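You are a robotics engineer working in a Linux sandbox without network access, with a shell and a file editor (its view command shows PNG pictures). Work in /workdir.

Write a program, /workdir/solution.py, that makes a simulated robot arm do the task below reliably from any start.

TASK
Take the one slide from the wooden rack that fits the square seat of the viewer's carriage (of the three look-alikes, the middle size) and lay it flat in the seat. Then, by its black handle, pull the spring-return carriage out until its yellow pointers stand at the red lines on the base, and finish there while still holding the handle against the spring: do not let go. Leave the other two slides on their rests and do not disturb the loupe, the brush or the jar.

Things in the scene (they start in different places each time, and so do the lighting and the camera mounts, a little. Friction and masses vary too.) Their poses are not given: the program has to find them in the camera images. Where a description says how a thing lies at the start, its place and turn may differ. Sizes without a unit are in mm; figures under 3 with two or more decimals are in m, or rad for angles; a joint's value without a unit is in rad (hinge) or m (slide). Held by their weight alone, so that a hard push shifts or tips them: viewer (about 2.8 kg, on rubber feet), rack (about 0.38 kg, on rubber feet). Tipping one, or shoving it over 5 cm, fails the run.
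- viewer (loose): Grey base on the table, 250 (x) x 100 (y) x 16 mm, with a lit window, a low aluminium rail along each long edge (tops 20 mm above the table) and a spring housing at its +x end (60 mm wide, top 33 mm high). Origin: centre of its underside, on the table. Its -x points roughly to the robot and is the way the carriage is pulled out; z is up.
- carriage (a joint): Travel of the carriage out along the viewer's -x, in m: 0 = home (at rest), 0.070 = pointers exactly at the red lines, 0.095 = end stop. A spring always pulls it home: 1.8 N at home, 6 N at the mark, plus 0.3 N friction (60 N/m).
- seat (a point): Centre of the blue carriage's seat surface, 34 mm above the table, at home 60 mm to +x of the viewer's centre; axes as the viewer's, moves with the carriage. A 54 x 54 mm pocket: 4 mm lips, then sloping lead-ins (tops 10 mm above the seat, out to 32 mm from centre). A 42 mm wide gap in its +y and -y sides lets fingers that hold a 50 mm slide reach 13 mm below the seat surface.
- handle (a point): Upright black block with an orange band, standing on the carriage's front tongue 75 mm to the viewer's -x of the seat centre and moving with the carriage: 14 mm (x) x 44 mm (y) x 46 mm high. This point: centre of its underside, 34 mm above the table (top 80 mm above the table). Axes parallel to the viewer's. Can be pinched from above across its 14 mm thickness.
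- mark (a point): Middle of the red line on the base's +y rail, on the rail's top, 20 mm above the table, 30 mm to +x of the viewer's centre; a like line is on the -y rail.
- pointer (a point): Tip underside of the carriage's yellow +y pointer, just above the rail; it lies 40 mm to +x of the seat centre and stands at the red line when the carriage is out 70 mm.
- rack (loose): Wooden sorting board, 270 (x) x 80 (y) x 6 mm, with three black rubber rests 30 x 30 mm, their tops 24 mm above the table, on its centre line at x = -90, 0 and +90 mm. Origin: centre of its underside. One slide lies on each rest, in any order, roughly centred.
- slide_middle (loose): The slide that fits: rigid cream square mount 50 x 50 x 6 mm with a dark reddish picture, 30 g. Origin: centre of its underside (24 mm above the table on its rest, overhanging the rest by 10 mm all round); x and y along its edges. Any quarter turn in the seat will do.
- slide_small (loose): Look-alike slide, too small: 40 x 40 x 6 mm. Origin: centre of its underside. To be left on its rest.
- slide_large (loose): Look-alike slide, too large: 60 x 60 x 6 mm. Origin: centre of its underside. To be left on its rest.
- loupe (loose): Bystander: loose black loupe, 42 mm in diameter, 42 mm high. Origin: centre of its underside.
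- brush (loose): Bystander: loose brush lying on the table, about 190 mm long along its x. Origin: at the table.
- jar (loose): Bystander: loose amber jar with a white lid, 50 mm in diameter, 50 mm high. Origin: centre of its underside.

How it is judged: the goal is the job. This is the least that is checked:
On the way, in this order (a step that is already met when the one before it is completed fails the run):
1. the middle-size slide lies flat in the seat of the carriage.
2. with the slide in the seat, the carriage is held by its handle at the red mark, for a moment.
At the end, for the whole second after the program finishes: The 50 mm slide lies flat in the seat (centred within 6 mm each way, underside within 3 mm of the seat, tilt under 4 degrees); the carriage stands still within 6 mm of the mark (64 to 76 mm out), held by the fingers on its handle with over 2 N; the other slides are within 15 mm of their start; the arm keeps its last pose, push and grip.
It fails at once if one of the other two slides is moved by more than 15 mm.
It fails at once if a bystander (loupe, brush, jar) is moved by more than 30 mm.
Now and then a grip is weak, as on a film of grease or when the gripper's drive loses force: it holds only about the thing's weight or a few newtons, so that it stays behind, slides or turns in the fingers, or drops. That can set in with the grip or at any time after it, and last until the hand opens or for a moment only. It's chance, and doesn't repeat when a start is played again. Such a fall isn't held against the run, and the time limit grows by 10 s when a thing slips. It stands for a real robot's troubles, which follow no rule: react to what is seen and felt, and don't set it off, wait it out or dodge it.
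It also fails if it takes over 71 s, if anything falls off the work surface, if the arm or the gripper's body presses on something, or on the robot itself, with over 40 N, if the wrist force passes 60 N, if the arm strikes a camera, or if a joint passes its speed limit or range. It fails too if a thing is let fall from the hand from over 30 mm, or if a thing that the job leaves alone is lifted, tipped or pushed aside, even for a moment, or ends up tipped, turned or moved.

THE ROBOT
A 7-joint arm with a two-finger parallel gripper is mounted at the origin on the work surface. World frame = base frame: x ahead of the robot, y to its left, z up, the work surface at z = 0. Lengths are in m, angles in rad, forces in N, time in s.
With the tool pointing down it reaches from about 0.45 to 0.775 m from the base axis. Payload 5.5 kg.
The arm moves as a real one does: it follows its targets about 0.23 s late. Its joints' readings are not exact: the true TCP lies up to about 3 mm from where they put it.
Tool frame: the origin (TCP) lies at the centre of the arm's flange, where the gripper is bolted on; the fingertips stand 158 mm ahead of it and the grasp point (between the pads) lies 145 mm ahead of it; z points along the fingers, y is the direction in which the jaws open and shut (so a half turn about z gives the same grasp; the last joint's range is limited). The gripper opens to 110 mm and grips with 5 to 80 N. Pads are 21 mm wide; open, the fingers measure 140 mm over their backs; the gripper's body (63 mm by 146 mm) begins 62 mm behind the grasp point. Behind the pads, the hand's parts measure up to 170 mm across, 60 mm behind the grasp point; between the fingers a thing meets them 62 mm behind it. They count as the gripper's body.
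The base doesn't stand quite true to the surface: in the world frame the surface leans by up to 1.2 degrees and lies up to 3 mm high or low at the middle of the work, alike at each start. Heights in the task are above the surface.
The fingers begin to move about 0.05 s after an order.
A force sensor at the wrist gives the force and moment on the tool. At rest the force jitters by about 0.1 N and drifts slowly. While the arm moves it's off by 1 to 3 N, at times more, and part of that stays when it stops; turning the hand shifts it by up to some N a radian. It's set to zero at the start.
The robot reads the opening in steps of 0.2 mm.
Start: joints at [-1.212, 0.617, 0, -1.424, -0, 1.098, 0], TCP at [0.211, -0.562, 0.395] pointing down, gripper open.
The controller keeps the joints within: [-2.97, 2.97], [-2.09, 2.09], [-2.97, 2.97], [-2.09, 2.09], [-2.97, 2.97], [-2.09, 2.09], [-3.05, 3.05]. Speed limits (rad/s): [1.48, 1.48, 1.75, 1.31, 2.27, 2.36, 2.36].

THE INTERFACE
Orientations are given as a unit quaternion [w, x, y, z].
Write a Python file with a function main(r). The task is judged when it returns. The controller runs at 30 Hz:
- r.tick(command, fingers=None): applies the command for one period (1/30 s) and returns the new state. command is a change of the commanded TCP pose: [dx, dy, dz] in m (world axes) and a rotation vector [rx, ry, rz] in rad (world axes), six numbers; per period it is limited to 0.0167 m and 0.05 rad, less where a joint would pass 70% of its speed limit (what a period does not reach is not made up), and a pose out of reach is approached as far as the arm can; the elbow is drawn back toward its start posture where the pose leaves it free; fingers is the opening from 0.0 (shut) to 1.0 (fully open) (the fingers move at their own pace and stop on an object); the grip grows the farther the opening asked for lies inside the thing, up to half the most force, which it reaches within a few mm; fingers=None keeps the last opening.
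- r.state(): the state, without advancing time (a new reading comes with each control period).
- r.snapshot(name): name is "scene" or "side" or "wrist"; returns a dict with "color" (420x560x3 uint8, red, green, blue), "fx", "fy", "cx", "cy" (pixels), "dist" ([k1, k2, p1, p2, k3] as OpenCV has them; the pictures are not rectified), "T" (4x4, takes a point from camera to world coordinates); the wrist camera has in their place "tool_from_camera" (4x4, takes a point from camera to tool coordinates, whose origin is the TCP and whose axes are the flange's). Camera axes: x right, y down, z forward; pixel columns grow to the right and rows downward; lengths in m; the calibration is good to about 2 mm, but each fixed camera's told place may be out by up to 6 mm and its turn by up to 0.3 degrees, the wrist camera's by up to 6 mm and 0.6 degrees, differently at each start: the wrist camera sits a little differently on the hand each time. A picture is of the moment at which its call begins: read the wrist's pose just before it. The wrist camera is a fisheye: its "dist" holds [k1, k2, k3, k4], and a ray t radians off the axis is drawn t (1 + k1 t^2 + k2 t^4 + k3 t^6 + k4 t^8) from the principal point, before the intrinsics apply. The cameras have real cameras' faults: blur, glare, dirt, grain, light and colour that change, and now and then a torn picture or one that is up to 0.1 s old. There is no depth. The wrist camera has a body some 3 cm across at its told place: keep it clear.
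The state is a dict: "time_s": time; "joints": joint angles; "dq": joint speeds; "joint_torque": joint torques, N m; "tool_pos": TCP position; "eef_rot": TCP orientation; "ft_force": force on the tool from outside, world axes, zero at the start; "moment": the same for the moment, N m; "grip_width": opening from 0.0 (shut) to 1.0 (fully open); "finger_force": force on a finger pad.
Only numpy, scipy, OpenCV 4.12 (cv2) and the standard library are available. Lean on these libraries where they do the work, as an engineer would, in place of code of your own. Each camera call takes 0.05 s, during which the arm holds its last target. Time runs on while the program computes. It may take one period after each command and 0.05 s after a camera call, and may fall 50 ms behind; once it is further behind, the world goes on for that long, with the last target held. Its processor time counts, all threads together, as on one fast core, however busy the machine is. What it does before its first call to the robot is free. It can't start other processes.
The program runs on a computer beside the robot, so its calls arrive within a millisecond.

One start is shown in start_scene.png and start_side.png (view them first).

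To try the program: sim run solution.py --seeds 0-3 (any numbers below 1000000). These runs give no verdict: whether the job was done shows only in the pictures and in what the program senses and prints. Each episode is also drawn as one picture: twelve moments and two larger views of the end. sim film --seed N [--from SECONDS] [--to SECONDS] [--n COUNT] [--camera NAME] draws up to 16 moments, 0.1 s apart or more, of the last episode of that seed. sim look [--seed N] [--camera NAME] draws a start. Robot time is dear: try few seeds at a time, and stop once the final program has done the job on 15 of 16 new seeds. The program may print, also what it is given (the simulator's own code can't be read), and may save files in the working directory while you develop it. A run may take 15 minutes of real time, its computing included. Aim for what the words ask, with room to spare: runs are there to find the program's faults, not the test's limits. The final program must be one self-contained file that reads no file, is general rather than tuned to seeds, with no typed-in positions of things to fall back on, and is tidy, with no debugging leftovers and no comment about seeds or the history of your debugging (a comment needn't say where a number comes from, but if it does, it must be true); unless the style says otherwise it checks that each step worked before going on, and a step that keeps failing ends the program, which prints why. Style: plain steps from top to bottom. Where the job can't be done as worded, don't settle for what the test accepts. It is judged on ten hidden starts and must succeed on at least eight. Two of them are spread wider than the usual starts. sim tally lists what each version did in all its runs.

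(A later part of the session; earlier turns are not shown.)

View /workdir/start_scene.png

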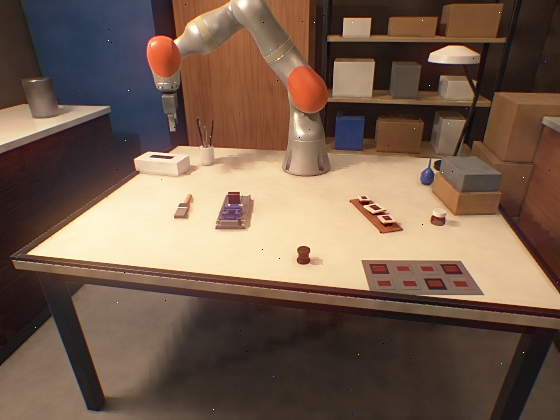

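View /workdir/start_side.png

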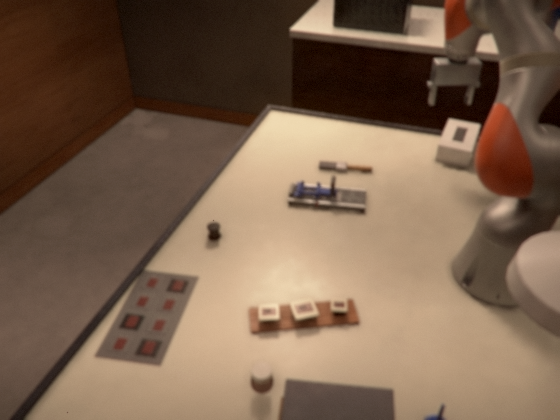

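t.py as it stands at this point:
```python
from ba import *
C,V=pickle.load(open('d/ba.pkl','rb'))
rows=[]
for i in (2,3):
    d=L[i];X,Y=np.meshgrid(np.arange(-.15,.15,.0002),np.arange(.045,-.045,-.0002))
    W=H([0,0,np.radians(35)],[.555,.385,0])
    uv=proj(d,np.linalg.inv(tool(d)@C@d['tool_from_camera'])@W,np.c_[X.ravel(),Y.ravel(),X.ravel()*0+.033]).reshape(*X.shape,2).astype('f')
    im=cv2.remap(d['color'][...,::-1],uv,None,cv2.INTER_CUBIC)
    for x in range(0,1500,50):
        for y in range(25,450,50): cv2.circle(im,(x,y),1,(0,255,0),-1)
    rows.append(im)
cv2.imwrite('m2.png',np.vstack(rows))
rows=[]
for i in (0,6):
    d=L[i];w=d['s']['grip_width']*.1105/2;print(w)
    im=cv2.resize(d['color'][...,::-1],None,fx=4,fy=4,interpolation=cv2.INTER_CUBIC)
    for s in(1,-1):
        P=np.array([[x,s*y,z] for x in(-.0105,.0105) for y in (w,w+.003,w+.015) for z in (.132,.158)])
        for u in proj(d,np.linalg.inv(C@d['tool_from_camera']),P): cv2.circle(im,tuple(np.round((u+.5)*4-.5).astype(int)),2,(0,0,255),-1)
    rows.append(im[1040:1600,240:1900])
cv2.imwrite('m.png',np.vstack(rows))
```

```bash
cd /workdir; cat > solution.py <<'E'
"""Lay the 50 mm slide in the viewer's seat, then pull the carriage to the red mark and hold it.

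Things are found with the wrist camera: roughly by template matching in a plan view, then exactly
by fitting the outlines of box models to the picture. Poses are 4x4 matrices in the world frame;
shapes are written in mm, everything else is in m, rad, N and s.
"""
from collections import namedtuple
from itertools import permutations, product

import cv2
import numpy as np
from scipy.optimize import least_squares
from scipy.spatial.transform import Rotation

cv2.setNumThreads(1)

RATE = 30
FINGER_LENGTH = 0.158           # from the TCP to the fingertips
FULL_OPENING = 0.1105
REACH = (0.425, 0.79)
TRIES = 4

SLIDE_SIDE, SLIDE_THICKNESS, REST_HEIGHT = 0.050, 0.006, 0.024
SEAT = np.array([0.060, 0.0, 0.034])            # in the viewer's frame, carriage at home
HANDLE_GRIP = np.array([-0.015, 0.0, 0.052])    # where the fingertips go, likewise
HANDLE_THICKNESS, MARK_TRAVEL = 0.014, 0.070

SLIDE_OPENING, HANDLE_OPENING = 0.070, 0.042
GRIP_DEPTH = 0.008              # fingertips below the slide's underside, where there is room
LOW, HIGH, WIDE_VIEW, SURVEY = 0.066, 0.100, 0.175, 0.360       # fingertip heights
SURVEY_AZIMUTHS = (-0.25, 0.35, 0.05, -0.6, 0.7)
SURVEY_RADIUS = 0.62


class Failure(Exception):
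    """A step that cannot be completed."""


# ---------------------------------------------------------------- poses

def pose(xyz=(0, 0, 0), rotvec=(0, 0, 0)):
    T = np.eye(4)
    T[:3, :3] = cv2.Rodrigues(np.array(rotvec, float))[0]
    T[:3, 3] = xyz
    return T


def level(xyz, yaw):
    return pose(xyz, (0, 0, yaw))


def apply(T, points):
    return np.asarray(points) @ T[:3, :3].T + T[:3, 3]


def between(A, B):
    """Pose B in the frame of pose A."""
    return np.linalg.inv(A) @ B


def turn_between(A, B):
    """Rotation vector, in world axes, from pose A to pose B."""
    return Rotation.from_matrix(B[:3, :3] @ A[:3, :3].T).as_rotvec()


def yaw_of(T):
    return np.arctan2(T[1, 0], T[0, 0])


def tilt_of(T):
    return np.arccos(np.clip(T[2, 2], -1, 1))


def azimuth(p):
    return np.arctan2(p[1], p[0])


def nearest_turn(angle, wanted, period):
    return wanted + (angle - wanted + period / 2) % period - period / 2


def hand_pose(tips, heading):
    """TCP pose, pointing down, with the fingertips at `tips` and the camera toward `heading`."""
    return level(tips, heading) @ pose((0, 0, FINGER_LENGTH), (0, np.pi, 0))


def view_pose(point, height, heading):
    """The hand over a point, or as near to that as it reaches."""
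    radius = np.hypot(point[0], point[1])
    return hand_pose([*point[:2] * np.clip(radius, *REACH) / radius, height], heading)


def arc_point(a, b, u):
    """Point at share u of a way from a to b that swings round the robot's base."""
    start, end = (np.array([np.hypot(p[0], p[1]), azimuth(p), p[2]]) for p in (a, b))
    radius, angle, z = start + u * (end - start)
    return np.array([radius * np.cos(angle), radius * np.sin(angle), z])


# ---------------------------------------------------------------- shapes

PLAIN, BLUE, RED, YELLOW, DARK, LIGHT = range(6)
# Red, green and blue weights of the channel in which each paint stands out from its surroundings.
CHANNELS = np.float32([[0, 0, 0], [-0.5, -0.5, 1], [1, -0.5, -0.5], [0.5, 0.5, -1],
                       [-0.25, -0.5, -0.25], [0.25, 0.5, 0.25]])


class Shape:
    """Boxes (paint, x range, y range, z range), with sample points along the painted edges.

    The `sliding` boxes move along -x with the carriage's travel.
    """

    def __init__(self, fixed, sliding=(), spacing=0.002):
        boxes = [*fixed, *sliding]
        ranges = np.sort(np.array([box[1:] for box in boxes], float)) / 1000
        self.low, self.high = ranges[..., 0], ranges[..., 1]
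        self.paint = np.array([box[0] for box in boxes])
        self.slide = np.outer(np.arange(len(boxes)) >= len(fixed), [-1.0, 0, 0])
        samples = []
        for box, axis in product(np.flatnonzero(self.paint != PLAIN), range(3)):
            count = int((self.high[box, axis] - self.low[box, axis]) / spacing)
            values = list(ranges[box])
            values[axis] = np.linspace(*values[axis], count + 2)[1:-1]
            samples += [(*point, axis, box) for point in product(*values)]
        samples = np.reshape(samples, (-1, 5))
        self.points = samples[:, :3]
        self.tangents = np.eye(3)[samples[:, 3].astype(int)]
        self.owner = samples[:, 4].astype(int)


def both_sides(paint, x, y, z):
    return [(paint, x, y, z), (paint, x, (-y[0], -y[1]), z)]


def slide_shape(side):
    half = side * 500
    return Shape([(LIGHT, (-half, half), (-half, half), (0, 6)),
                  (DARK, (-0.7 * half, 0.7 * half), (-0.49 * half, 0.49 * half), (6, 6.1))],
                 spacing=0.0015)


def finger_shape(opening):
    y = opening * 500
    return Shape([*both_sides(DARK, (-10.5, 10.5), (y, y + 3), (132, 158)),
                  *both_sides(PLAIN, (-10.5, 10.5), (y + 3, y + 16), (83, 158)),
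                  (PLAIN, (-34, 34), (-85, 85), (0, 85))], spacing=0.001)


VIEWER = Shape(
    [(PLAIN, (-125, 125), (-50, 50), (0, 16)),
     (PLAIN, (111, 123), (-30, 30), (16, 33)),                      # spring housing
     *both_sides(PLAIN, (-125, 125), (42, 50), (16, 19.8)),         # rails
     *both_sides(RED, (28, 32), (42, 50), (19.8, 20.2))],
    [(PLAIN, (-22, -8), (-22, 22), (34, 80)),                       # handle
     (BLUE, (-28, 27), (-15, 15), (29, 34)),                        # tongue
     *both_sides(BLUE, (35, 85), (13, 21), (30, 34)),               # seat bars
     (BLUE, (26, 39), (-33, 33), (24, 33)),                         # cross beams
     (BLUE, (81, 94), (-33, 33), (24, 33)),
     (BLUE, (27.5, 32), (-32, 32), (33, 44)),                       # lead-ins
     (BLUE, (88, 92.5), (-32, 32), (33, 44)),
     *both_sides(BLUE, (28, 39), (28, 32.5), (33, 44)),
     *both_sides(BLUE, (81, 92), (28, 32.5), (33, 44)),
     (BLUE, (94, 102), (-15, 15), (28, 34)),                        # tail
     *both_sides(BLUE, (94, 106), (20, 41), (22, 28)),
     *both_sides(YELLOW, (98, 102), (41, 52), (22, 25))])
RESTS = (-0.09, 0.0, 0.09)
RACK = Shape([(PLAIN, (-135, 135), (-40, 40), (0, 6)),
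              *[(PLAIN, (1000 * x - 15, 1000 * x + 15), (-15, 15), (6, 24)) for x in RESTS]])
SLIDES = {side: slide_shape(side) for side in (0.040, SLIDE_SIDE, 0.060)}
SLIDE = SLIDES[SLIDE_SIDE]

# A shape at a pose; `match` is the share of its outline that was seen in the picture.
Body = namedtuple("Body", "shape T travel match", defaults=(0.0, 0.0))


def cast(bodies, origins, directions):
    """Distance, in lengths of its direction, and paint of what each ray meets first."""
    depth = np.full(len(directions), np.inf)
    paint = np.full(len(directions), PLAIN)
    for body in bodies:
        start = apply(np.linalg.inv(body.T), origins)
        pace = 1 / (directions @ body.T[:3, :3] + 1e-12)
        shift = body.travel * body.shape.slide
        for low, high, colour in zip(body.shape.low + shift, body.shape.high + shift,
                                     body.shape.paint):
            a, b = ((low - start) * pace).T, ((high - start) * pace).T
            enter, leave = np.minimum(a, b).max(0), np.maximum(a, b).min(0)
            hit = (enter < leave) & (enter > 0) & (enter < depth)
            depth[hit], paint[hit] = enter[hit], colour
    return depth, paint


# ---------------------------------------------------------------- vision

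class Picture:
    """A wrist picture, scaled so that the table is white, and the camera pose it was taken at."""

    def __init__(self, shots, tool, opening, correction):
        shot = shots[0]
        a, b, c = (s["color"] for s in shots)
        median = np.maximum(np.minimum(a, b), np.minimum(np.maximum(a, b), c))
        white = np.percentile(median[:340:6, ::6].reshape(-1, 3), 65, axis=0)
        self.rgb = median.astype(np.float32) / np.float32(np.maximum(white, 1))
        self.K = np.array([[shot["fx"], 0, shot["cx"]], [0, shot["fy"], shot["cy"]], [0, 0, 1]])
        self.distortion = np.array(shot["dist"], float)
        self.camera = tool @ correction @ shot["tool_from_camera"]
        self.hand = Body(finger_shape(opening), tool)
        self.smooth = cv2.GaussianBlur(self.rgb, (0, 0), 0.8)

    def project(self, points):
        local = apply(np.linalg.inv(self.camera), points).reshape(-1, 1, 3)
        zero = np.zeros(3)
        return cv2.fisheye.projectPoints(local, zero, zero, self.K, self.distortion)[0][:, 0]

    def contrast(self, pixels, normals, paint):
        """How steeply each point's paint fades along its normal; pixels is points x trials x 2."""
        inner, outer = (cv2.remap(self.smooth, np.float32(pixels + step * normals[:, None]), None,
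                                  cv2.INTER_LINEAR, borderMode=cv2.BORDER_REPLICATE)
                        for step in (-0.75, 0.75))
        return np.einsum("ntc,nc->nt", inner - outer, CHANNELS[paint])

    def plan_view(self, frame, half_size, cell):
        """The x-y plane of `frame` seen from above; what the camera does not see is white."""
        visible = self.rgb.copy()
        shape = self.hand.shape
        for low, high in zip(shape.low, shape.high):
            corners = np.array(list(product(*np.linspace(low - 0.001, high + 0.001, 5).T)))
            pixels = self.project(apply(self.hand.T, corners[corners[:, 2] > 0.07]))
            cv2.fillConvexPoly(visible, cv2.convexHull(np.int32(pixels)), (1, 1, 1))
        x, y = grid(half_size, cell)
        pixels = self.project(apply(frame, np.dstack([x, y, 0 * x])))
        return cv2.remap(visible, np.float32(pixels).reshape(*x.shape, 2), None,
                         cv2.INTER_LINEAR, borderValue=(1, 1, 1))


def grid(half_size, cell):
    count = round(half_size / cell)
    return np.meshgrid(*[np.arange(-count, count + 1) * cell] * 2)


def outline(picture, body, others):
    """The body's edge samples that show as the border of a paint, and their outward normals."""
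    shape, eye = body.shape, picture.camera[:3, 3]
    scene = [body, *others]
    points = apply(body.T, shape.points + body.travel * shape.slide[shape.owner])
    index = np.flatnonzero(cast(scene, eye, points - eye)[0] > 0.998)
    points, paint = points[index], shape.paint[shape.owner[index]]
    tangents = shape.tangents[index] @ body.T[:3, :3].T
    aside = np.cross(points - eye, tangents)
    aside *= 0.0006 / np.linalg.norm(aside, axis=1, keepdims=True)
    ahead, behind = (cast(scene, eye, points - eye + s * aside)[1] == paint for s in (1, -1))
    if not np.any(ahead != behind):
        return index[:0], np.zeros((0, 2))
    pixels = picture.project(points)
    normals = (picture.project(points + 0.001 * tangents) - pixels)[:, ::-1] * (1, -1)
    outward = picture.project(points + aside * np.where(ahead, -1, 1)[:, None]) - pixels
    normals *= (np.sign((normals * outward).sum(1)) / np.linalg.norm(normals, axis=1))[:, None]
    inside = np.all((pixels > 4) & (pixels < np.array(picture.rgb.shape[1::-1]) - 5), axis=1)
    keep = (ahead != behind) & inside
    return index[keep], normals[keep]


def fit(picture, guess, spread, others=(), search=10):
    """Move a body until its outline lies on the picture's edges.

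    `spread` says how far off the guess may be, in the body's own x, y, z, turns about them and
    travel; `search` says the same in pixels. `others` are the bodies that may hide it.
    """
    shape, spread = guess.shape, np.array(spread)
    faint = 0.03

    def moved(p):
        d = p * spread
        return Body(shape, guess.T @ pose(d[:3], d[3:6]), guess.travel + d[6])

    def pixels_at(p):
        body = moved(p)
        return picture.project(apply(body.T, shape.points[index]
                                     + body.travel * shape.slide[shape.owner[index]]))

    def residuals(p):
        miss = ((pixels_at(p) - targets) * normals).sum(1)[seen]
        robust = np.sign(miss) * softness * np.sqrt(np.log1p((miss / softness) ** 2))
        return np.r_[0.6 * robust, p]

    p = np.zeros(7)
    for stage, reach in enumerate((search, 6, 4, 2.5, 2)):
        if stage in (0, 2):
            index, normals = outline(picture, moved(p), others)
            paint = shape.paint[shape.owner[index]]
            if len(index) < 25:
                return guess._replace(match=0.0)
        pixels = pixels_at(p)
        if stage == 0:      # shift the outline as a whole
            shifts = np.dstack(grid(reach, 1.5)).reshape(-1, 2)
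            score = picture.contrast(pixels[:, None] + shifts, normals, paint)
            targets = pixels + shifts[np.clip(score, 0, 0.15).sum(0).argmax()]
            seen = np.ones(len(index), bool)
        else:               # look for each sample's own edge
            steps = np.linspace(-reach, reach, 33)
            trials = pixels[:, None] + steps[:, None] * normals[:, None]
            score = picture.contrast(trials, normals, paint)
            best = score.argmax(1)
            targets = trials[np.arange(len(best)), best]
            seen = (score.max(1) > faint) & (best > 0) & (best < len(steps) - 1)
        softness = reach / 3
        p = least_squares(residuals, p, method="lm", ftol=1e-3, max_nfev=60).x
    close = np.abs(((pixels_at(p) - targets) * normals).sum(1)) < 1.2
    telling = paint != LIGHT        # a cream edge need not show against the table
    return moved(p)._replace(match=float(np.mean((seen & close)[telling])) if telling.any() else 0)


def rectangle(x, y, x_range, y_range):
    return (x > x_range[0]) & (x < x_range[1]) & (y > y_range[0]) & (y < y_range[1])


def match_template(image, frame, cell, drawing, half_size, turns, allowed=None):
    """Best score and pose of drawing(x, y) in a plan view of `frame`, among the given turns."""
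    x, y = grid(half_size, cell)
    best_score, best_pose = -1.0, frame
    for turn in turns:
        c, s = np.cos(turn), np.sin(turn)
        template = cv2.GaussianBlur(np.float32(drawing(c * x + s * y, c * y - s * x)), (0, 0), 0.8)
        scores = cv2.matchTemplate(image, template, cv2.TM_CCOEFF_NORMED)
        if best_score == -1.0:
            u, v = grid(len(scores) // 2 * cell, cell)
            mask = np.uint8(allowed(apply(frame, np.dstack([u, v, 0 * u])))) if allowed else None
        _, score, _, (column, row) = cv2.minMaxLoc(scores, mask)
        if score > best_score:
            best_score, best_pose = score, frame @ level((u[row, column], v[row, column], 0), turn)
    return best_score, best_pose


def colourfulness(view, weights):
    """Strength of a hue, whatever the brightness, over a faint ripple that keeps scores defined."""
    strength = np.clip(view @ np.float32(weights) / (view.mean(2) + 0.2), 0, 0.5)
    return strength + np.float32(0.02 * (np.indices(strength.shape).sum(0) % 2))


def within_reach(points):
    radius = np.hypot(points[..., 0], points[..., 1])
    return (radius > 0.36) & (radius < 0.82)


def spot_viewer(picture, centre, span, yaw, turn_range):
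    """Score and rough pose of the viewer, by its blue carriage."""
    blue = VIEWER.paint == BLUE

    def drawing(x, y):
        x = x + 0.045
        boxes = zip(VIEWER.low[blue], VIEWER.high[blue])
        return np.any([rectangle(x, y, *zip(low[:2], high[:2])) for low, high in boxes], 0) & (x > 0)

    frame = level((centre[0], centre[1], SEAT[2]), yaw)
    image = colourfulness(picture.plan_view(frame, span + 0.075, 0.003), CHANNELS[BLUE])
    score, T = match_template(image, frame, 0.003, drawing, 0.075,
                              np.arange(-turn_range, turn_range, 0.07), within_reach)
    return score, T @ pose((-0.045, 0, -SEAT[2]))


def spot_rack(picture, centre, span):
    """Score and rough pose of the rack, by its wood; its x points away from the robot."""
    def drawing(x, y):
        slides = np.any([rectangle(x - rest, y, (-0.024, 0.024), (-0.024, 0.024))
                         for rest in RESTS], 0)
        return rectangle(x, y, (-0.135, 0.135), (-0.04, 0.04)) * (1 - 0.6 * slides)

    frame = level((centre[0], centre[1], 0.008), azimuth(centre))
    image = colourfulness(picture.plan_view(frame, span + 0.15, 0.005), (1, 0, -1))
    score, T = match_template(image, frame, 0.005, drawing, 0.15,
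                              np.arange(-np.pi / 2, np.pi / 2, 0.06), within_reach)
    return score, T @ pose((0, 0, -0.008))


def spot_slide(picture, near, span, side, allowed=None):
    """Score and rough pose of a slide, by its picture, in the plane of the pose `near`."""
    def drawing(x, y):
        inside = rectangle(x / side, y / side, (-0.35, 0.35), (-0.245, 0.245))
        return np.dstack([inside, 0.5 * inside])

    frame = near @ pose((0, 0, SLIDE_THICKNESS))
    view = picture.plan_view(frame, span + 0.45 * side, 0.0015)
    image = np.dstack([view @ CHANNELS[DARK], colourfulness(view, CHANNELS[RED])])
    score, T = match_template(image, frame, 0.0015, drawing, 0.45 * side,
                              np.arange(0, np.pi, np.pi / 20), allowed)
    return score, T @ pose((0, 0, -SLIDE_THICKNESS))


# How far a guess may be off: x, y, z, three turns, travel.
CAMERA_SPREAD = (0.004, 0.004, 0.004, 0.005, 0.005, 0.008, 0)
ROUGH_SPREAD = (0.010, 0.010, 0.008, 0.012, 0.012, 0.10, 0)
KNOWN_SPREAD = (0.002, 0.002, 0.001, 0.004, 0.004, 0.01, 0)
PULLED_SPREAD = (0.002, 0.002, 0.001, 0.004, 0.004, 0.01, 0.005)
LOOSE_SPREAD = (0.010, 0.010, 0.015, 0.25, 0.25, 0.15, 0)
GOOD_MATCH = 0.5


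# ---------------------------------------------------------------- the arm

class Arm:
    def __init__(self, robot):
        self.robot = robot
        self.state = robot.state()
        self.target = self.tool
        self.fingers = 1.0
        self.camera_correction = np.eye(4)

    @property
    def tool(self):
        rotation = Rotation.from_quat(np.roll(self.state["eef_rot"], -1))
        return pose(self.state["tool_pos"], rotation.as_rotvec())

    @property
    def tips(self):
        return apply(self.tool, (0, 0, FINGER_LENGTH))

    @property
    def heading(self):
        return azimuth(-self.tool[:3, 0])

    @property
    def opening(self):
        return self.state["grip_width"] * FULL_OPENING

    def say(self, text):
        print(f"{self.state['time_s']:5.1f} s  {text}")

    def holds(self, width):
        return abs(self.opening - width) < 0.003 and self.state["finger_force"] > 10

    def step(self, target):
        command = np.r_[target[:3, 3] - self.target[:3, 3], turn_between(self.target, target)]
        self.state = self.robot.tick(command, self.fingers)
        self.target = target

    def wait(self, seconds):
        for _ in range(round(seconds * RATE)):
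            self.step(self.target)

    def settle(self, stop=None):
        """Wait for the arm to come to rest; False if `stop` became true first."""
        for count in range(2 * RATE):
            before = self.tips
            self.step(self.target)
            if stop and stop():
                return False
            if count > 3 and np.linalg.norm(self.tips - before) < 0.00007:
                break
        return True

    def glide(self, goal, speed, stop=None, arc=False):
        """Lead the target smoothly to the goal; False if `stop` became true on the way."""
        start = self.target
        a, b, turn = start[:3, 3], goal[:3, 3], turn_between(start, goal)
        wrist_turn = np.linalg.norm(turn - (0, 0, azimuth(b) - azimuth(a)))
        seconds = max(np.linalg.norm(b - a) / speed, np.linalg.norm(turn) / 0.95, wrist_turn, 0.3)
        for t in np.linspace(0, 1, int(seconds * RATE) + 2)[1:]:
            u = t * t * (3 - 2 * t)
            target = pose(rotvec=u * turn) @ start
            target[:3, 3] = arc_point(a, b, u) if arc else a + u * (b - a)
            self.step(target)
            if stop and stop():
                return False
        return True

    def move(self, goal, speed=0.25, stop=None):
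        """Move through free space and rest there, making up what the controller left out."""
        for _ in range(3):
            if not (self.glide(goal, speed, stop, arc=True) and self.settle(stop)):
                return False
            if (np.linalg.norm(self.tool[:3, 3] - goal[:3, 3]) < 0.001
                    and np.linalg.norm(turn_between(self.tool, goal)) < 0.005):
                break
            self.wait(0.1)
            self.target = self.tool
        return True

    def rise(self, height, stop=None, speed=0.15):
        climb = height - apply(self.target, (0, 0, FINGER_LENGTH))[2]
        return climb <= 0 or self.glide(pose((0, 0, climb)) @ self.target, speed, stop)

    def lower(self, goal, speed, limit, stop=None):
        """Go straight to the goal; False if a push of `limit` from below or `stop` ends it early."""
        unloaded = self.state["ft_force"][2]

        def halt():
            return self.state["ft_force"][2] - unloaded > limit or bool(stop and stop())

        if self.glide(goal, speed, halt) and self.settle(halt):
            return True
        self.glide_back()
        return False

    def glide_back(self):
        """Take back the lead that the target has on the arm."""
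        here = self.tool
        while (lead := np.linalg.norm(here[:3, 3] - self.target[:3, 3])) > 1e-6:
            target = self.target.copy()
            target[:3, 3] += (here[:3, 3] - target[:3, 3]) * min(1, 0.008 / lead)
            self.step(target)
        self.settle()

    def set_opening(self, opening):
        self.fingers = opening / FULL_OPENING

    def work_fingers(self, opening):
        """Order an opening and wait until the fingers stand."""
        self.set_opening(opening)
        widths = []
        while len(widths) < 6 or (np.ptp(widths[-4:]) > 0.0003 and len(widths) < 2 * RATE):
            self.step(self.target)
            widths.append(self.opening)

    def look(self):
        self.state = self.robot.state()
        shots = [self.robot.snapshot("wrist") for _ in range(3)]
        return Picture(shots, self.tool, self.opening, self.camera_correction)


# ---------------------------------------------------------------- finding things

def survey_pose(angle):
    return hand_pose((SURVEY_RADIUS * np.cos(angle), SURVEY_RADIUS * np.sin(angle), SURVEY), angle)


def calibrate_camera(arm):
    """Find how the camera sits on the hand from where it sees the finger pads."""
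    for angle in SURVEY_AZIMUTHS:
        arm.move(survey_pose(angle))
        picture = arm.look()
        pads = fit(picture, picture.hand, CAMERA_SPREAD, search=24)
        arm.say(f"finger pads: match {pads.match:.2f}")
        if pads.match > GOOD_MATCH:
            arm.camera_correction = between(pads.T, picture.hand.T)
            return
    raise Failure("the wrist camera does not see the finger pads")


def over_seat(viewer, height):
    return view_pose(apply(viewer.T, SEAT), viewer.T[2, 3] + height, yaw_of(viewer.T))


def find_viewer(arm):
    for angle in SURVEY_AZIMUTHS:
        arm.move(survey_pose(angle))
        score, T = spot_viewer(arm.look(), 0.95 * arm.tips, 0.3, angle, 1.4)
        arm.say(f"viewer from above: score {score:.2f}")
        if score < 0.5:
            continue
        arm.move(over_seat(Body(VIEWER, T), HIGH + 0.015))
        picture = arm.look()
        _, T = spot_viewer(picture, apply(T, (0.045, 0, 0)), 0.03, yaw_of(T), 0.25)
        viewer = fit(picture, Body(VIEWER, T), ROUGH_SPREAD, [picture.hand])
        arm.say(f"viewer at {viewer.T[:3, 3].round(4)}: match {viewer.match:.2f}")
        if viewer.match > GOOD_MATCH:
            return viewer
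    raise Failure("the viewer was not found")


def sort_slides(picture, rack):
    """The three slides, by side, as they best explain what lies on the three rests."""
    spots = {(rest, side): spot_slide(picture, rack.T @ pose((rest, 0, REST_HEIGHT)), 0.025, side)
             for rest, side in product(RESTS, SLIDES)}
    order = max(permutations(SLIDES), key=lambda o: sum(spots[key][0] for key in zip(RESTS, o)))
    return {side: fit(picture, Body(SLIDES[side], spots[rest, side][1]), ROUGH_SPREAD,
                      [picture.hand]) for rest, side in zip(RESTS, order)}


def find_rack_and_slides(arm):
    """The rack, the slide that fits and the two others."""
    for angle in (*SURVEY_AZIMUTHS[1:], SURVEY_AZIMUTHS[0]):
        arm.move(survey_pose(angle))
        score, T = spot_rack(arm.look(), 0.95 * arm.tips, 0.3)
        arm.say(f"rack from above: score {score:.2f}")
        if score < 0.45:
            continue
        rack = Body(RACK, T)
        for shift in ((-0.025, 0, 0), (-0.04, 0.07, 0)):        # a second place escapes glare
            arm.move(view_pose(apply(T, shift), WIDE_VIEW, yaw_of(T)))
            slides = sort_slides(arm.look(), rack)
            heights = [slide.T[2, 3] for slide in slides.values()]
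            matches = np.round([slide.match for slide in slides.values()], 2)
            arm.say(f"slides: heights {np.round(heights, 4)}, matches {matches}")
            if min(matches) > GOOD_MATCH and np.ptp(heights) < 0.015:
                slide = slides.pop(SLIDE_SIDE)
                return rack._replace(T=pose((0, 0, np.median(heights) - REST_HEIGHT)) @ T), \
                    slide, list(slides.values())
    raise Failure("the rack with its three slides was not found")


def find_lost_slide(arm, viewer, other_slides):
    """Search around the hand for the slide, however it lies."""
    def allowed(points):
        clear = [np.linalg.norm(points[..., :2] - other.T[:2, 3], axis=-1) > 0.02
                 for other in other_slides]
        return np.all([within_reach(points), *clear], 0)

    arm.rise(HIGH)
    arm.set_opening(FULL_OPENING)
    centre, heading = arm.tips, azimuth(arm.tips)
    for shift in ((-0.02, 0, 0), (-0.02, -0.1, 0), (-0.02, 0.1, 0), (0.08, 0, 0), (-0.12, 0, 0)):
        arm.move(view_pose(apply(level(centre, heading), shift), WIDE_VIEW, heading))
        picture = arm.look()
        found = []
        for height in (0.004, 0.032):
            near = level((*arm.tips[:2], height), heading) @ pose((0.02, 0, 0))
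            _, T = spot_slide(picture, near, 0.14, SLIDE_SIDE, allowed)
            found.append(fit(picture, Body(SLIDE, T), LOOSE_SPREAD, [picture.hand]))
        slide = max(found, key=lambda s: s.match * (-0.012 < s.T[2, 3] - viewer.T[2, 3] < 0.06))
        arm.say(f"slide seen at {slide.T[:3, 3].round(4)}: match {slide.match:.2f}")
        if slide.match > GOOD_MATCH and -0.012 < slide.T[2, 3] - viewer.T[2, 3] < 0.06:
            return slide
    raise Failure("the slide is lost")


# ---------------------------------------------------------------- the slide

def plan_grasp(slide, obstacles, wanted_heading):
    """The TCP pose across two edges of the slide that leaves the fingers the most room."""
    inner = SLIDE_OPENING / 2
    footprint = np.array([(x, side * y, 0) for side in (-1, 1)
                          for x in np.linspace(-0.013, 0.013, 7)
                          for y in np.linspace(inner - 0.006, inner + 0.018, 7)])
    down = np.tile((0, 0, -1.0), (len(footprint), 1))
    table = np.mean([body.T[2, 3] for body in obstacles[:2]])
    options = []
    for quarter, offset in product((0, np.pi / 2), (0, -0.008, 0.008, -0.015, 0.015)):
        edge = slide.T @ level((0, 0, 0), quarter)
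        across = edge[:3, 1]
        heading = nearest_turn(azimuth(across) + np.pi / 2, wanted_heading, np.pi)
        point = apply(edge, (offset, 0, 0))
        drop = cast(obstacles, apply(level((*point[:2], 0.2), heading), footprint), down)[0]
        room = point[2] - max(0.2 - drop.min(), table)
        point[2] -= np.clip(room - 0.004, -0.0015, GRIP_DEPTH)
        merit = (min(room, 0.012) - 0.15 * abs(offset) - 0.02 * abs(across[2])
                 - 0.001 * abs(heading - wanted_heading))
        options.append((merit, point, heading))
    return max(options, key=lambda option: option[0])[1:]


def pick_slide(arm, slide, obstacles, spread):
    """Grip the slide. Returns its pose in the tool frame, or None if it is not held."""
    point, heading = plan_grasp(slide, obstacles, arm.heading)
    arm.set_opening(SLIDE_OPENING)
    arm.move(view_pose(point, point[2] + 0.075, heading))
    picture = arm.look()
    slide = fit(picture, slide, spread, [picture.hand, *obstacles])
    arm.say(f"slide at {slide.T[:3, 3].round(4)}, tilt {np.degrees(tilt_of(slide.T)):.1f} deg: "
            f"match {slide.match:.2f}")
    if slide.match < GOOD_MATCH:
        return None
    point, heading = plan_grasp(slide, obstacles, heading)
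    arm.move(hand_pose(point + (0, 0, 0.070), heading))
    if arm.lower(hand_pose(point + (0, 0, 0.018), heading), 0.12, 8):
        arm.lower(hand_pose(point, heading), 0.03, 5)
    if arm.tips[2] > point[2] + GRIP_DEPTH:
        arm.say("the fingers met something on the way down")
        return None
    arm.work_fingers(SLIDE_SIDE - 0.015)
    arm.say(f"gripped: {arm.opening * 1000:.1f} mm, {arm.state['finger_force']:.0f} N")
    if not arm.holds(SLIDE_SIDE):
        arm.work_fingers(SLIDE_OPENING)
        return None
    held = between(arm.tool, slide.T)
    held[1, 3] = 0
    return held


def see_held_slide(picture, held):
    """The slide as it sits in the fingers now; it may have slid or turned between the pads."""
    tool = picture.hand.T
    best = fit(picture, Body(SLIDE, tool @ held), LOOSE_SPREAD, [picture.hand])
    for pitch in (0, -0.35, 0.35, -0.7, 0.7):
        if best.match > 0.8:
            break
        guess = tool @ pose(held[:3, 3] + (0, 0, 0.004), (0, pitch, 0)) @ pose(-held[:3, 3]) @ held
        trial = fit(picture, Body(SLIDE, guess), LOOSE_SPREAD, [picture.hand], search=30)
        best = max(best, trial, key=lambda body: body.match)
    return best


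def carry_to_seat(arm, viewer):
    """Bring the slide over the seat, low unless the handle is in the way. False if it falls."""
    def fell():
        return arm.opening < SLIDE_SIDE - 0.005

    seat, handle = apply(viewer.T, SEAT), apply(viewer.T, HANDLE_GRIP)
    gap = min(np.linalg.norm((arc_point(arm.tips, seat, u) - handle)[:2])
              for u in np.linspace(0, 1, 60))
    height = LOW if gap > 0.071 else HIGH
    carried = (arm.rise(viewer.T[2, 3] + height, fell, 0.1) and arm.settle(fell)
               and arm.move(over_seat(viewer, height), 0.2, fell))
    if not carried:
        arm.say("the slide has slipped out of the fingers")
        arm.glide_back()
    return carried


def lay_slide(arm, viewer, held):
    """Lower the slide until it touches the seat and let go. Returns the viewer as last seen."""
    picture = arm.look()
    slide = see_held_slide(picture, held)
    if slide.match > GOOD_MATCH:
        change = between(picture.hand.T @ held, slide.T)
        held = between(picture.hand.T, slide.T)
        arm.say(f"slide in the fingers: {np.linalg.norm(change[:3, 3]) * 1000:.1f} mm and "
                f"{np.degrees(tilt_of(change)):.1f} deg from the plan, match {slide.match:.2f}")
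    seen = fit(picture, viewer, KNOWN_SPREAD, [picture.hand, slide], search=5)
    arm.say(f"viewer at {seen.T[:3, 3].round(4)}: match {seen.match:.2f}")
    if seen.match > GOOD_MATCH:
        viewer = seen
    quarter = nearest_turn(0, yaw_of(between(viewer.T, arm.tool @ held)), np.pi / 2)
    goal = viewer.T @ level(SEAT, quarter) @ np.linalg.inv(held)

    def fell():
        return arm.opening < SLIDE_SIDE - 0.005

    arm.glide(pose((0, 0, 0.030)) @ goal, 0.12, fell)
    if arm.lower(pose((0, 0, 0.012)) @ goal, 0.08, 8, fell):
        arm.lower(pose((0, 0, -0.002)) @ goal, 0.012, 3.5, fell)
    arm.say(f"letting go {(arm.tool[2, 3] - goal[2, 3]) * 1000:.1f} mm above the seat as seen")
    arm.work_fingers(SLIDE_OPENING)
    return viewer


def slide_in_seat(arm, picture, viewer):
    """Whether the picture shows the slide flat in the pocket."""
    seat = viewer.T @ pose(SEAT - (viewer.travel, 0, 0))
    slide = max((fit(picture, Body(SLIDE, seat @ level((0, 0, 0), quarter)), LOOSE_SPREAD,
                     [picture.hand, viewer], search=6) for quarter in (0, np.pi / 2)),
                key=lambda body: body.match)
    error = between(seat, slide.T)
    arm.say(f"slide in the seat: off by {(error[:3, 3] * 1000).round(1)} mm, "
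            f"tilt {np.degrees(tilt_of(error)):.1f} deg, match {slide.match:.2f}")
    return (slide.match > GOOD_MATCH and np.abs(error[:2, 3]).max() < 0.004
            and abs(error[2, 3]) < 0.003 and tilt_of(error) < np.radians(3))


def check_seat(arm, viewer):
    """Look from over the seat. Returns whether the slide lies in it, and the viewer as seen."""
    arm.rise(viewer.T[2, 3] + LOW)
    arm.set_opening(FULL_OPENING)
    arm.move(over_seat(viewer, HIGH))
    picture = arm.look()
    expected = Body(SLIDE, viewer.T @ pose(SEAT))
    seen = fit(picture, viewer, KNOWN_SPREAD, [picture.hand, expected])
    viewer = seen if seen.match > GOOD_MATCH else viewer
    return slide_in_seat(arm, picture, viewer), viewer


def seat_slide(arm, slide, viewer, rack, other_slides, spread):
    """Pick and lay the slide until it is seen in the seat. Returns the viewer as last seen."""
    for _ in range(TRIES):
        held = pick_slide(arm, slide, [viewer, rack, *other_slides], spread)
        if held is not None and carry_to_seat(arm, viewer):
            seated, viewer = check_seat(arm, lay_slide(arm, viewer, held))
            if seated:
                return viewer
        slide, spread = find_lost_slide(arm, viewer, other_slides), LOOSE_SPREAD
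    raise Failure("the slide could not be laid in the seat")


# ---------------------------------------------------------------- the carriage

def pull_carriage(arm, viewer):
    """Pull the carriage to the mark. True if it is held there, with the slide in its seat.

    Otherwise the carriage has been led home and the hand is open and clear of it.
    """
    def seated_slide(travel):
        return Body(SLIDE, viewer.T @ pose(SEAT - (travel, 0, 0)))

    def gripping_pose(travel, lift=0.0):
        # Half a millimetre out, so that the closing fingers do not press the carriage on its stop.
        return viewer.T @ hand_pose(HANDLE_GRIP + (-0.0005 - travel, 0, lift), np.pi / 2)

    def slipped():
        return not arm.holds(HANDLE_THICKNESS)

    clear = HIGH - HANDLE_GRIP[2]
    arm.set_opening(HANDLE_OPENING)
    arm.move(gripping_pose(0, clear))
    picture = arm.look()
    seen = fit(picture, viewer, KNOWN_SPREAD, [picture.hand, seated_slide(0)])
    arm.say(f"viewer at {seen.T[:3, 3].round(4)}: match {seen.match:.2f}")
    if seen.match > GOOD_MATCH:
        viewer = seen

    if arm.lower(gripping_pose(0), 0.08, 8):
        arm.work_fingers(0.0)
        arm.say(f"handle: {arm.opening * 1000:.1f} mm, {arm.state['finger_force']:.0f} N")
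        travel = MARK_TRAVEL
        for _ in range(TRIES):
            if slipped() or not (arm.glide(gripping_pose(travel), 0.05, slipped)
                                 and arm.settle(slipped)):
                break
            picture = arm.look()
            pulled = fit(picture, viewer._replace(travel=MARK_TRAVEL), PULLED_SPREAD,
                         [picture.hand, seated_slide(MARK_TRAVEL)])
            arm.say(f"carriage out {pulled.travel * 1000:.1f} mm: match {pulled.match:.2f}")
            if pulled.match < GOOD_MATCH:
                continue
            if abs(pulled.travel - MARK_TRAVEL) > 0.0015:
                travel += MARK_TRAVEL - pulled.travel
            elif slide_in_seat(arm, picture, pulled) and arm.settle(slipped):
                return True
        arm.say(f"no steady hold ({arm.opening * 1000:.1f} mm, "
                f"{arm.state['finger_force']:.0f} N): leading the carriage home")
        arm.glide(gripping_pose(0), 0.06)
        arm.settle()
    arm.work_fingers(HANDLE_OPENING)
    arm.rise(viewer.T[2, 3] + HIGH)
    return False


# ---------------------------------------------------------------- the job

def do_job(arm):
    calibrate_camera(arm)
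    viewer = find_viewer(arm)
    rack, slide, other_slides = find_rack_and_slides(arm)
    viewer = seat_slide(arm, slide, viewer, rack, other_slides, ROUGH_SPREAD)
    for _ in range(TRIES):
        if pull_carriage(arm, viewer):
            return
        seated, viewer = check_seat(arm, viewer)
        if not seated:
            slide = find_lost_slide(arm, viewer, other_slides)
            viewer = seat_slide(arm, slide, viewer, rack, other_slides, LOOSE_SPREAD)
    raise Failure("the carriage could not be held at the mark")


def main(r):
    arm = Arm(r)
    try:
        do_job(arm)
        arm.say("done: the slide is in the seat and the carriage is held at the mark")
    except Failure as failure:
        arm.say(f"stopped: {failure}")
E
cat > dv.py <<'E'
import solution as S, numpy as np, cv2, pickle, time
from solution import *
np.set_printoptions(precision=4,suppress=True,linewidth=200)
def mk(d,C=np.eye(4)):
    s=d['s'];T=pose(s['tool_pos'],Rotation.from_quat(np.roll(s['eef_rot'],-1)).as_rotvec())
    return Picture([d]*3,T,s['grip_width']*FULL_OPENING,C)
def draw(p,bodies,k=3,crop=True):
    im=cv2.resize(np.uint8(np.clip(p.rgb*190,0,255))[...,::-1],None,fx=k,fy=k,interpolation=cv2.INTER_CUBIC);U=[]
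    for b,o in bodies:
        i,n=outline(p,b,o)
        if not len(i): continue
        uv=(p.project(apply(b.T,b.shape.points[i]+b.travel*b.shape.slide[b.shape.owner[i]]))+.5)*k-.5;U.append(uv)
        for u in uv: cv2.circle(im,tuple(np.round(u).astype(int)),1,(0,255,0),-1)
    if crop and U:
        U=np.vstack(U);a=np.maximum(U.min(0)-30,0).astype(int);b=(U.max(0)+30).astype(int);im=im[a[1]:b[1],a[0]:b[0]]
    return im
def sheet(ims,name='m.png',W=1900):
    rows=[];cur=[]
    for i in ims:
        if cur and sum(c.shape[1] for c in cur)+i.shape[1]>W: rows.append(cur);cur=[]
        cur.append(i[:,:W])
    rows.append(cur);o=[]
    for r in rows:
        h=max(c.shape[0] for c in r);a=np.hstack([np.pad(c,((0,h-c.shape[0]),(0,0),(0,0))) for c in r]);o.append(np.pad(a,((0,0),(0,W-a.shape[1]),(0,0))))
    cv2.imwrite(name,np.vstack(o))
E
cat > t.py <<'E'
from dv import *
L,_=pickle.load(open('d/ex2.pkl','rb'));L=L[2:];ims=[]
def tm(f,*a,**k):
    t=time.process_time();r=f(*a,**k);print('   ',f.__name__,round(time.process_time()-t,3));return r
for i in (1,6,0):
    p=tm(mk,L[i]);b=tm(fit,p,p.hand,CAMERA_SPREAD,search=24);C=between(b.T,p.hand.T);print(b.match,C[:3,3],turn_between(np.eye(4),C))
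ims.append(draw(p,[(b,[])]))
p=mk(L[0],C);sc,T=tm(spot_viewer,p,np.array([.57,-.19,0]),.3,-.25,1.4);print(sc,T[:3,3],yaw_of(T))
for i in (4,5,6,7):
    p=mk(L[i],C);sc,T2=tm(spot_viewer,p,apply(T,(.045,0,0)),.03,yaw_of(T),.25);v=tm(fit,p,Body(VIEWER,T2),ROUGH_SPREAD,[p.hand]);print(sc,v.match,v.T[:3,3],turn_between(np.eye(4),v.T));ims.append(draw(p,[(v,[p.hand])],4))
p=mk(L[1],C);sc,T=tm(spot_rack,p,np.array([.57,.19,0]),.3);print(sc,T[:3,3],yaw_of(T))
for i in (1,2,3):
    p=mk(L[i],C);sl=tm(sort_slides,p,Body(RACK,T))
    for k,b in sl.items(): print(k,b.match,b.T[:3,3],yaw_of(b.T))
    ims.append(draw(p,[(b,[p.hand]) for b in sl.values()],2))
sheet(ims)
E
python3 t.py
```

View /workdir/m.png

```text
    mk 0.012
    fit 0.059
0.9830508474576272 [-0.0037  0.0024  0.0035] [ 0.0021 -0.0007  0.0057]
    mk 0.008
    fit 0.071
0.8509615384615384 [-0.004   0.0025  0.0029] [ 0.0019 -0.0007  0.001 ]
    mk 0.007
    fit 0.049
1.0 [-0.0037  0.0026  0.0033] [ 0.0028 -0.0007  0.0058]
    spot_viewer 0.103
0.8947267532348633 [ 0.5433 -0.1737  0.    ] -0.31999999999999873
    spot_viewer 0.012
    fit 0.08
0.8817168474197388 0.8319838056680162 [ 0.5443 -0.1757 -0.0034] [ 0.0053  0.0042 -0.346 ]
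    spot_viewer 0.012
    fit 0.113
0.8057749271392822 0.6518847006651884 [ 0.5444 -0.1763 -0.0036] [ 0.0101 -0.0002 -0.3482]
    spot_viewer 0.011
    fit 0.086
0.8978044986724854 0.7741116751269036 [ 0.543  -0.1754 -0.0013] [-0.0007 -0.0023 -0.346 ]
    spot_viewer 0.01
    fit 0.098
0.9221681356430054 0.7371134020618557 [ 0.5448 -0.1773 -0.0049] [ 0.0014 -0.0047 -0.3483]
    spot_rack 0.069
0.8126174807548523 [0.5447 0.3608 0.    ] 0.6109542276017472
    sort_slides 0.397
0.06 1.0 [0.4671 0.3135 0.0195] 0.580922407925618
0.05 0.6153846153846154 [0.5479 0.3602 0.0249] -2.6574236462264946
0.04 1.0 [0.619  0.4155 0.0221] -2.725887238773522
    sort_slides 0.369
0.06 1.0 [0.4672 0.3093 0.0214] 0.5798188142712513
0.05 1.0 [0.5453 0.3573 0.0193] -2.6601095221443427
0.04 1.0 [0.6178 0.4117 0.0196] -2.729744261432105
    sort_slides 0.38
0.06 0.13440860215053763 [0.5116 0.2983 0.0256] 0.9449064750840472
0.05 1.0 [0.5464 0.3565 0.0204] -2.6612048359783853
0.04 1.0 [0.6187 0.4107 0.0196] -2.729836969550344
```

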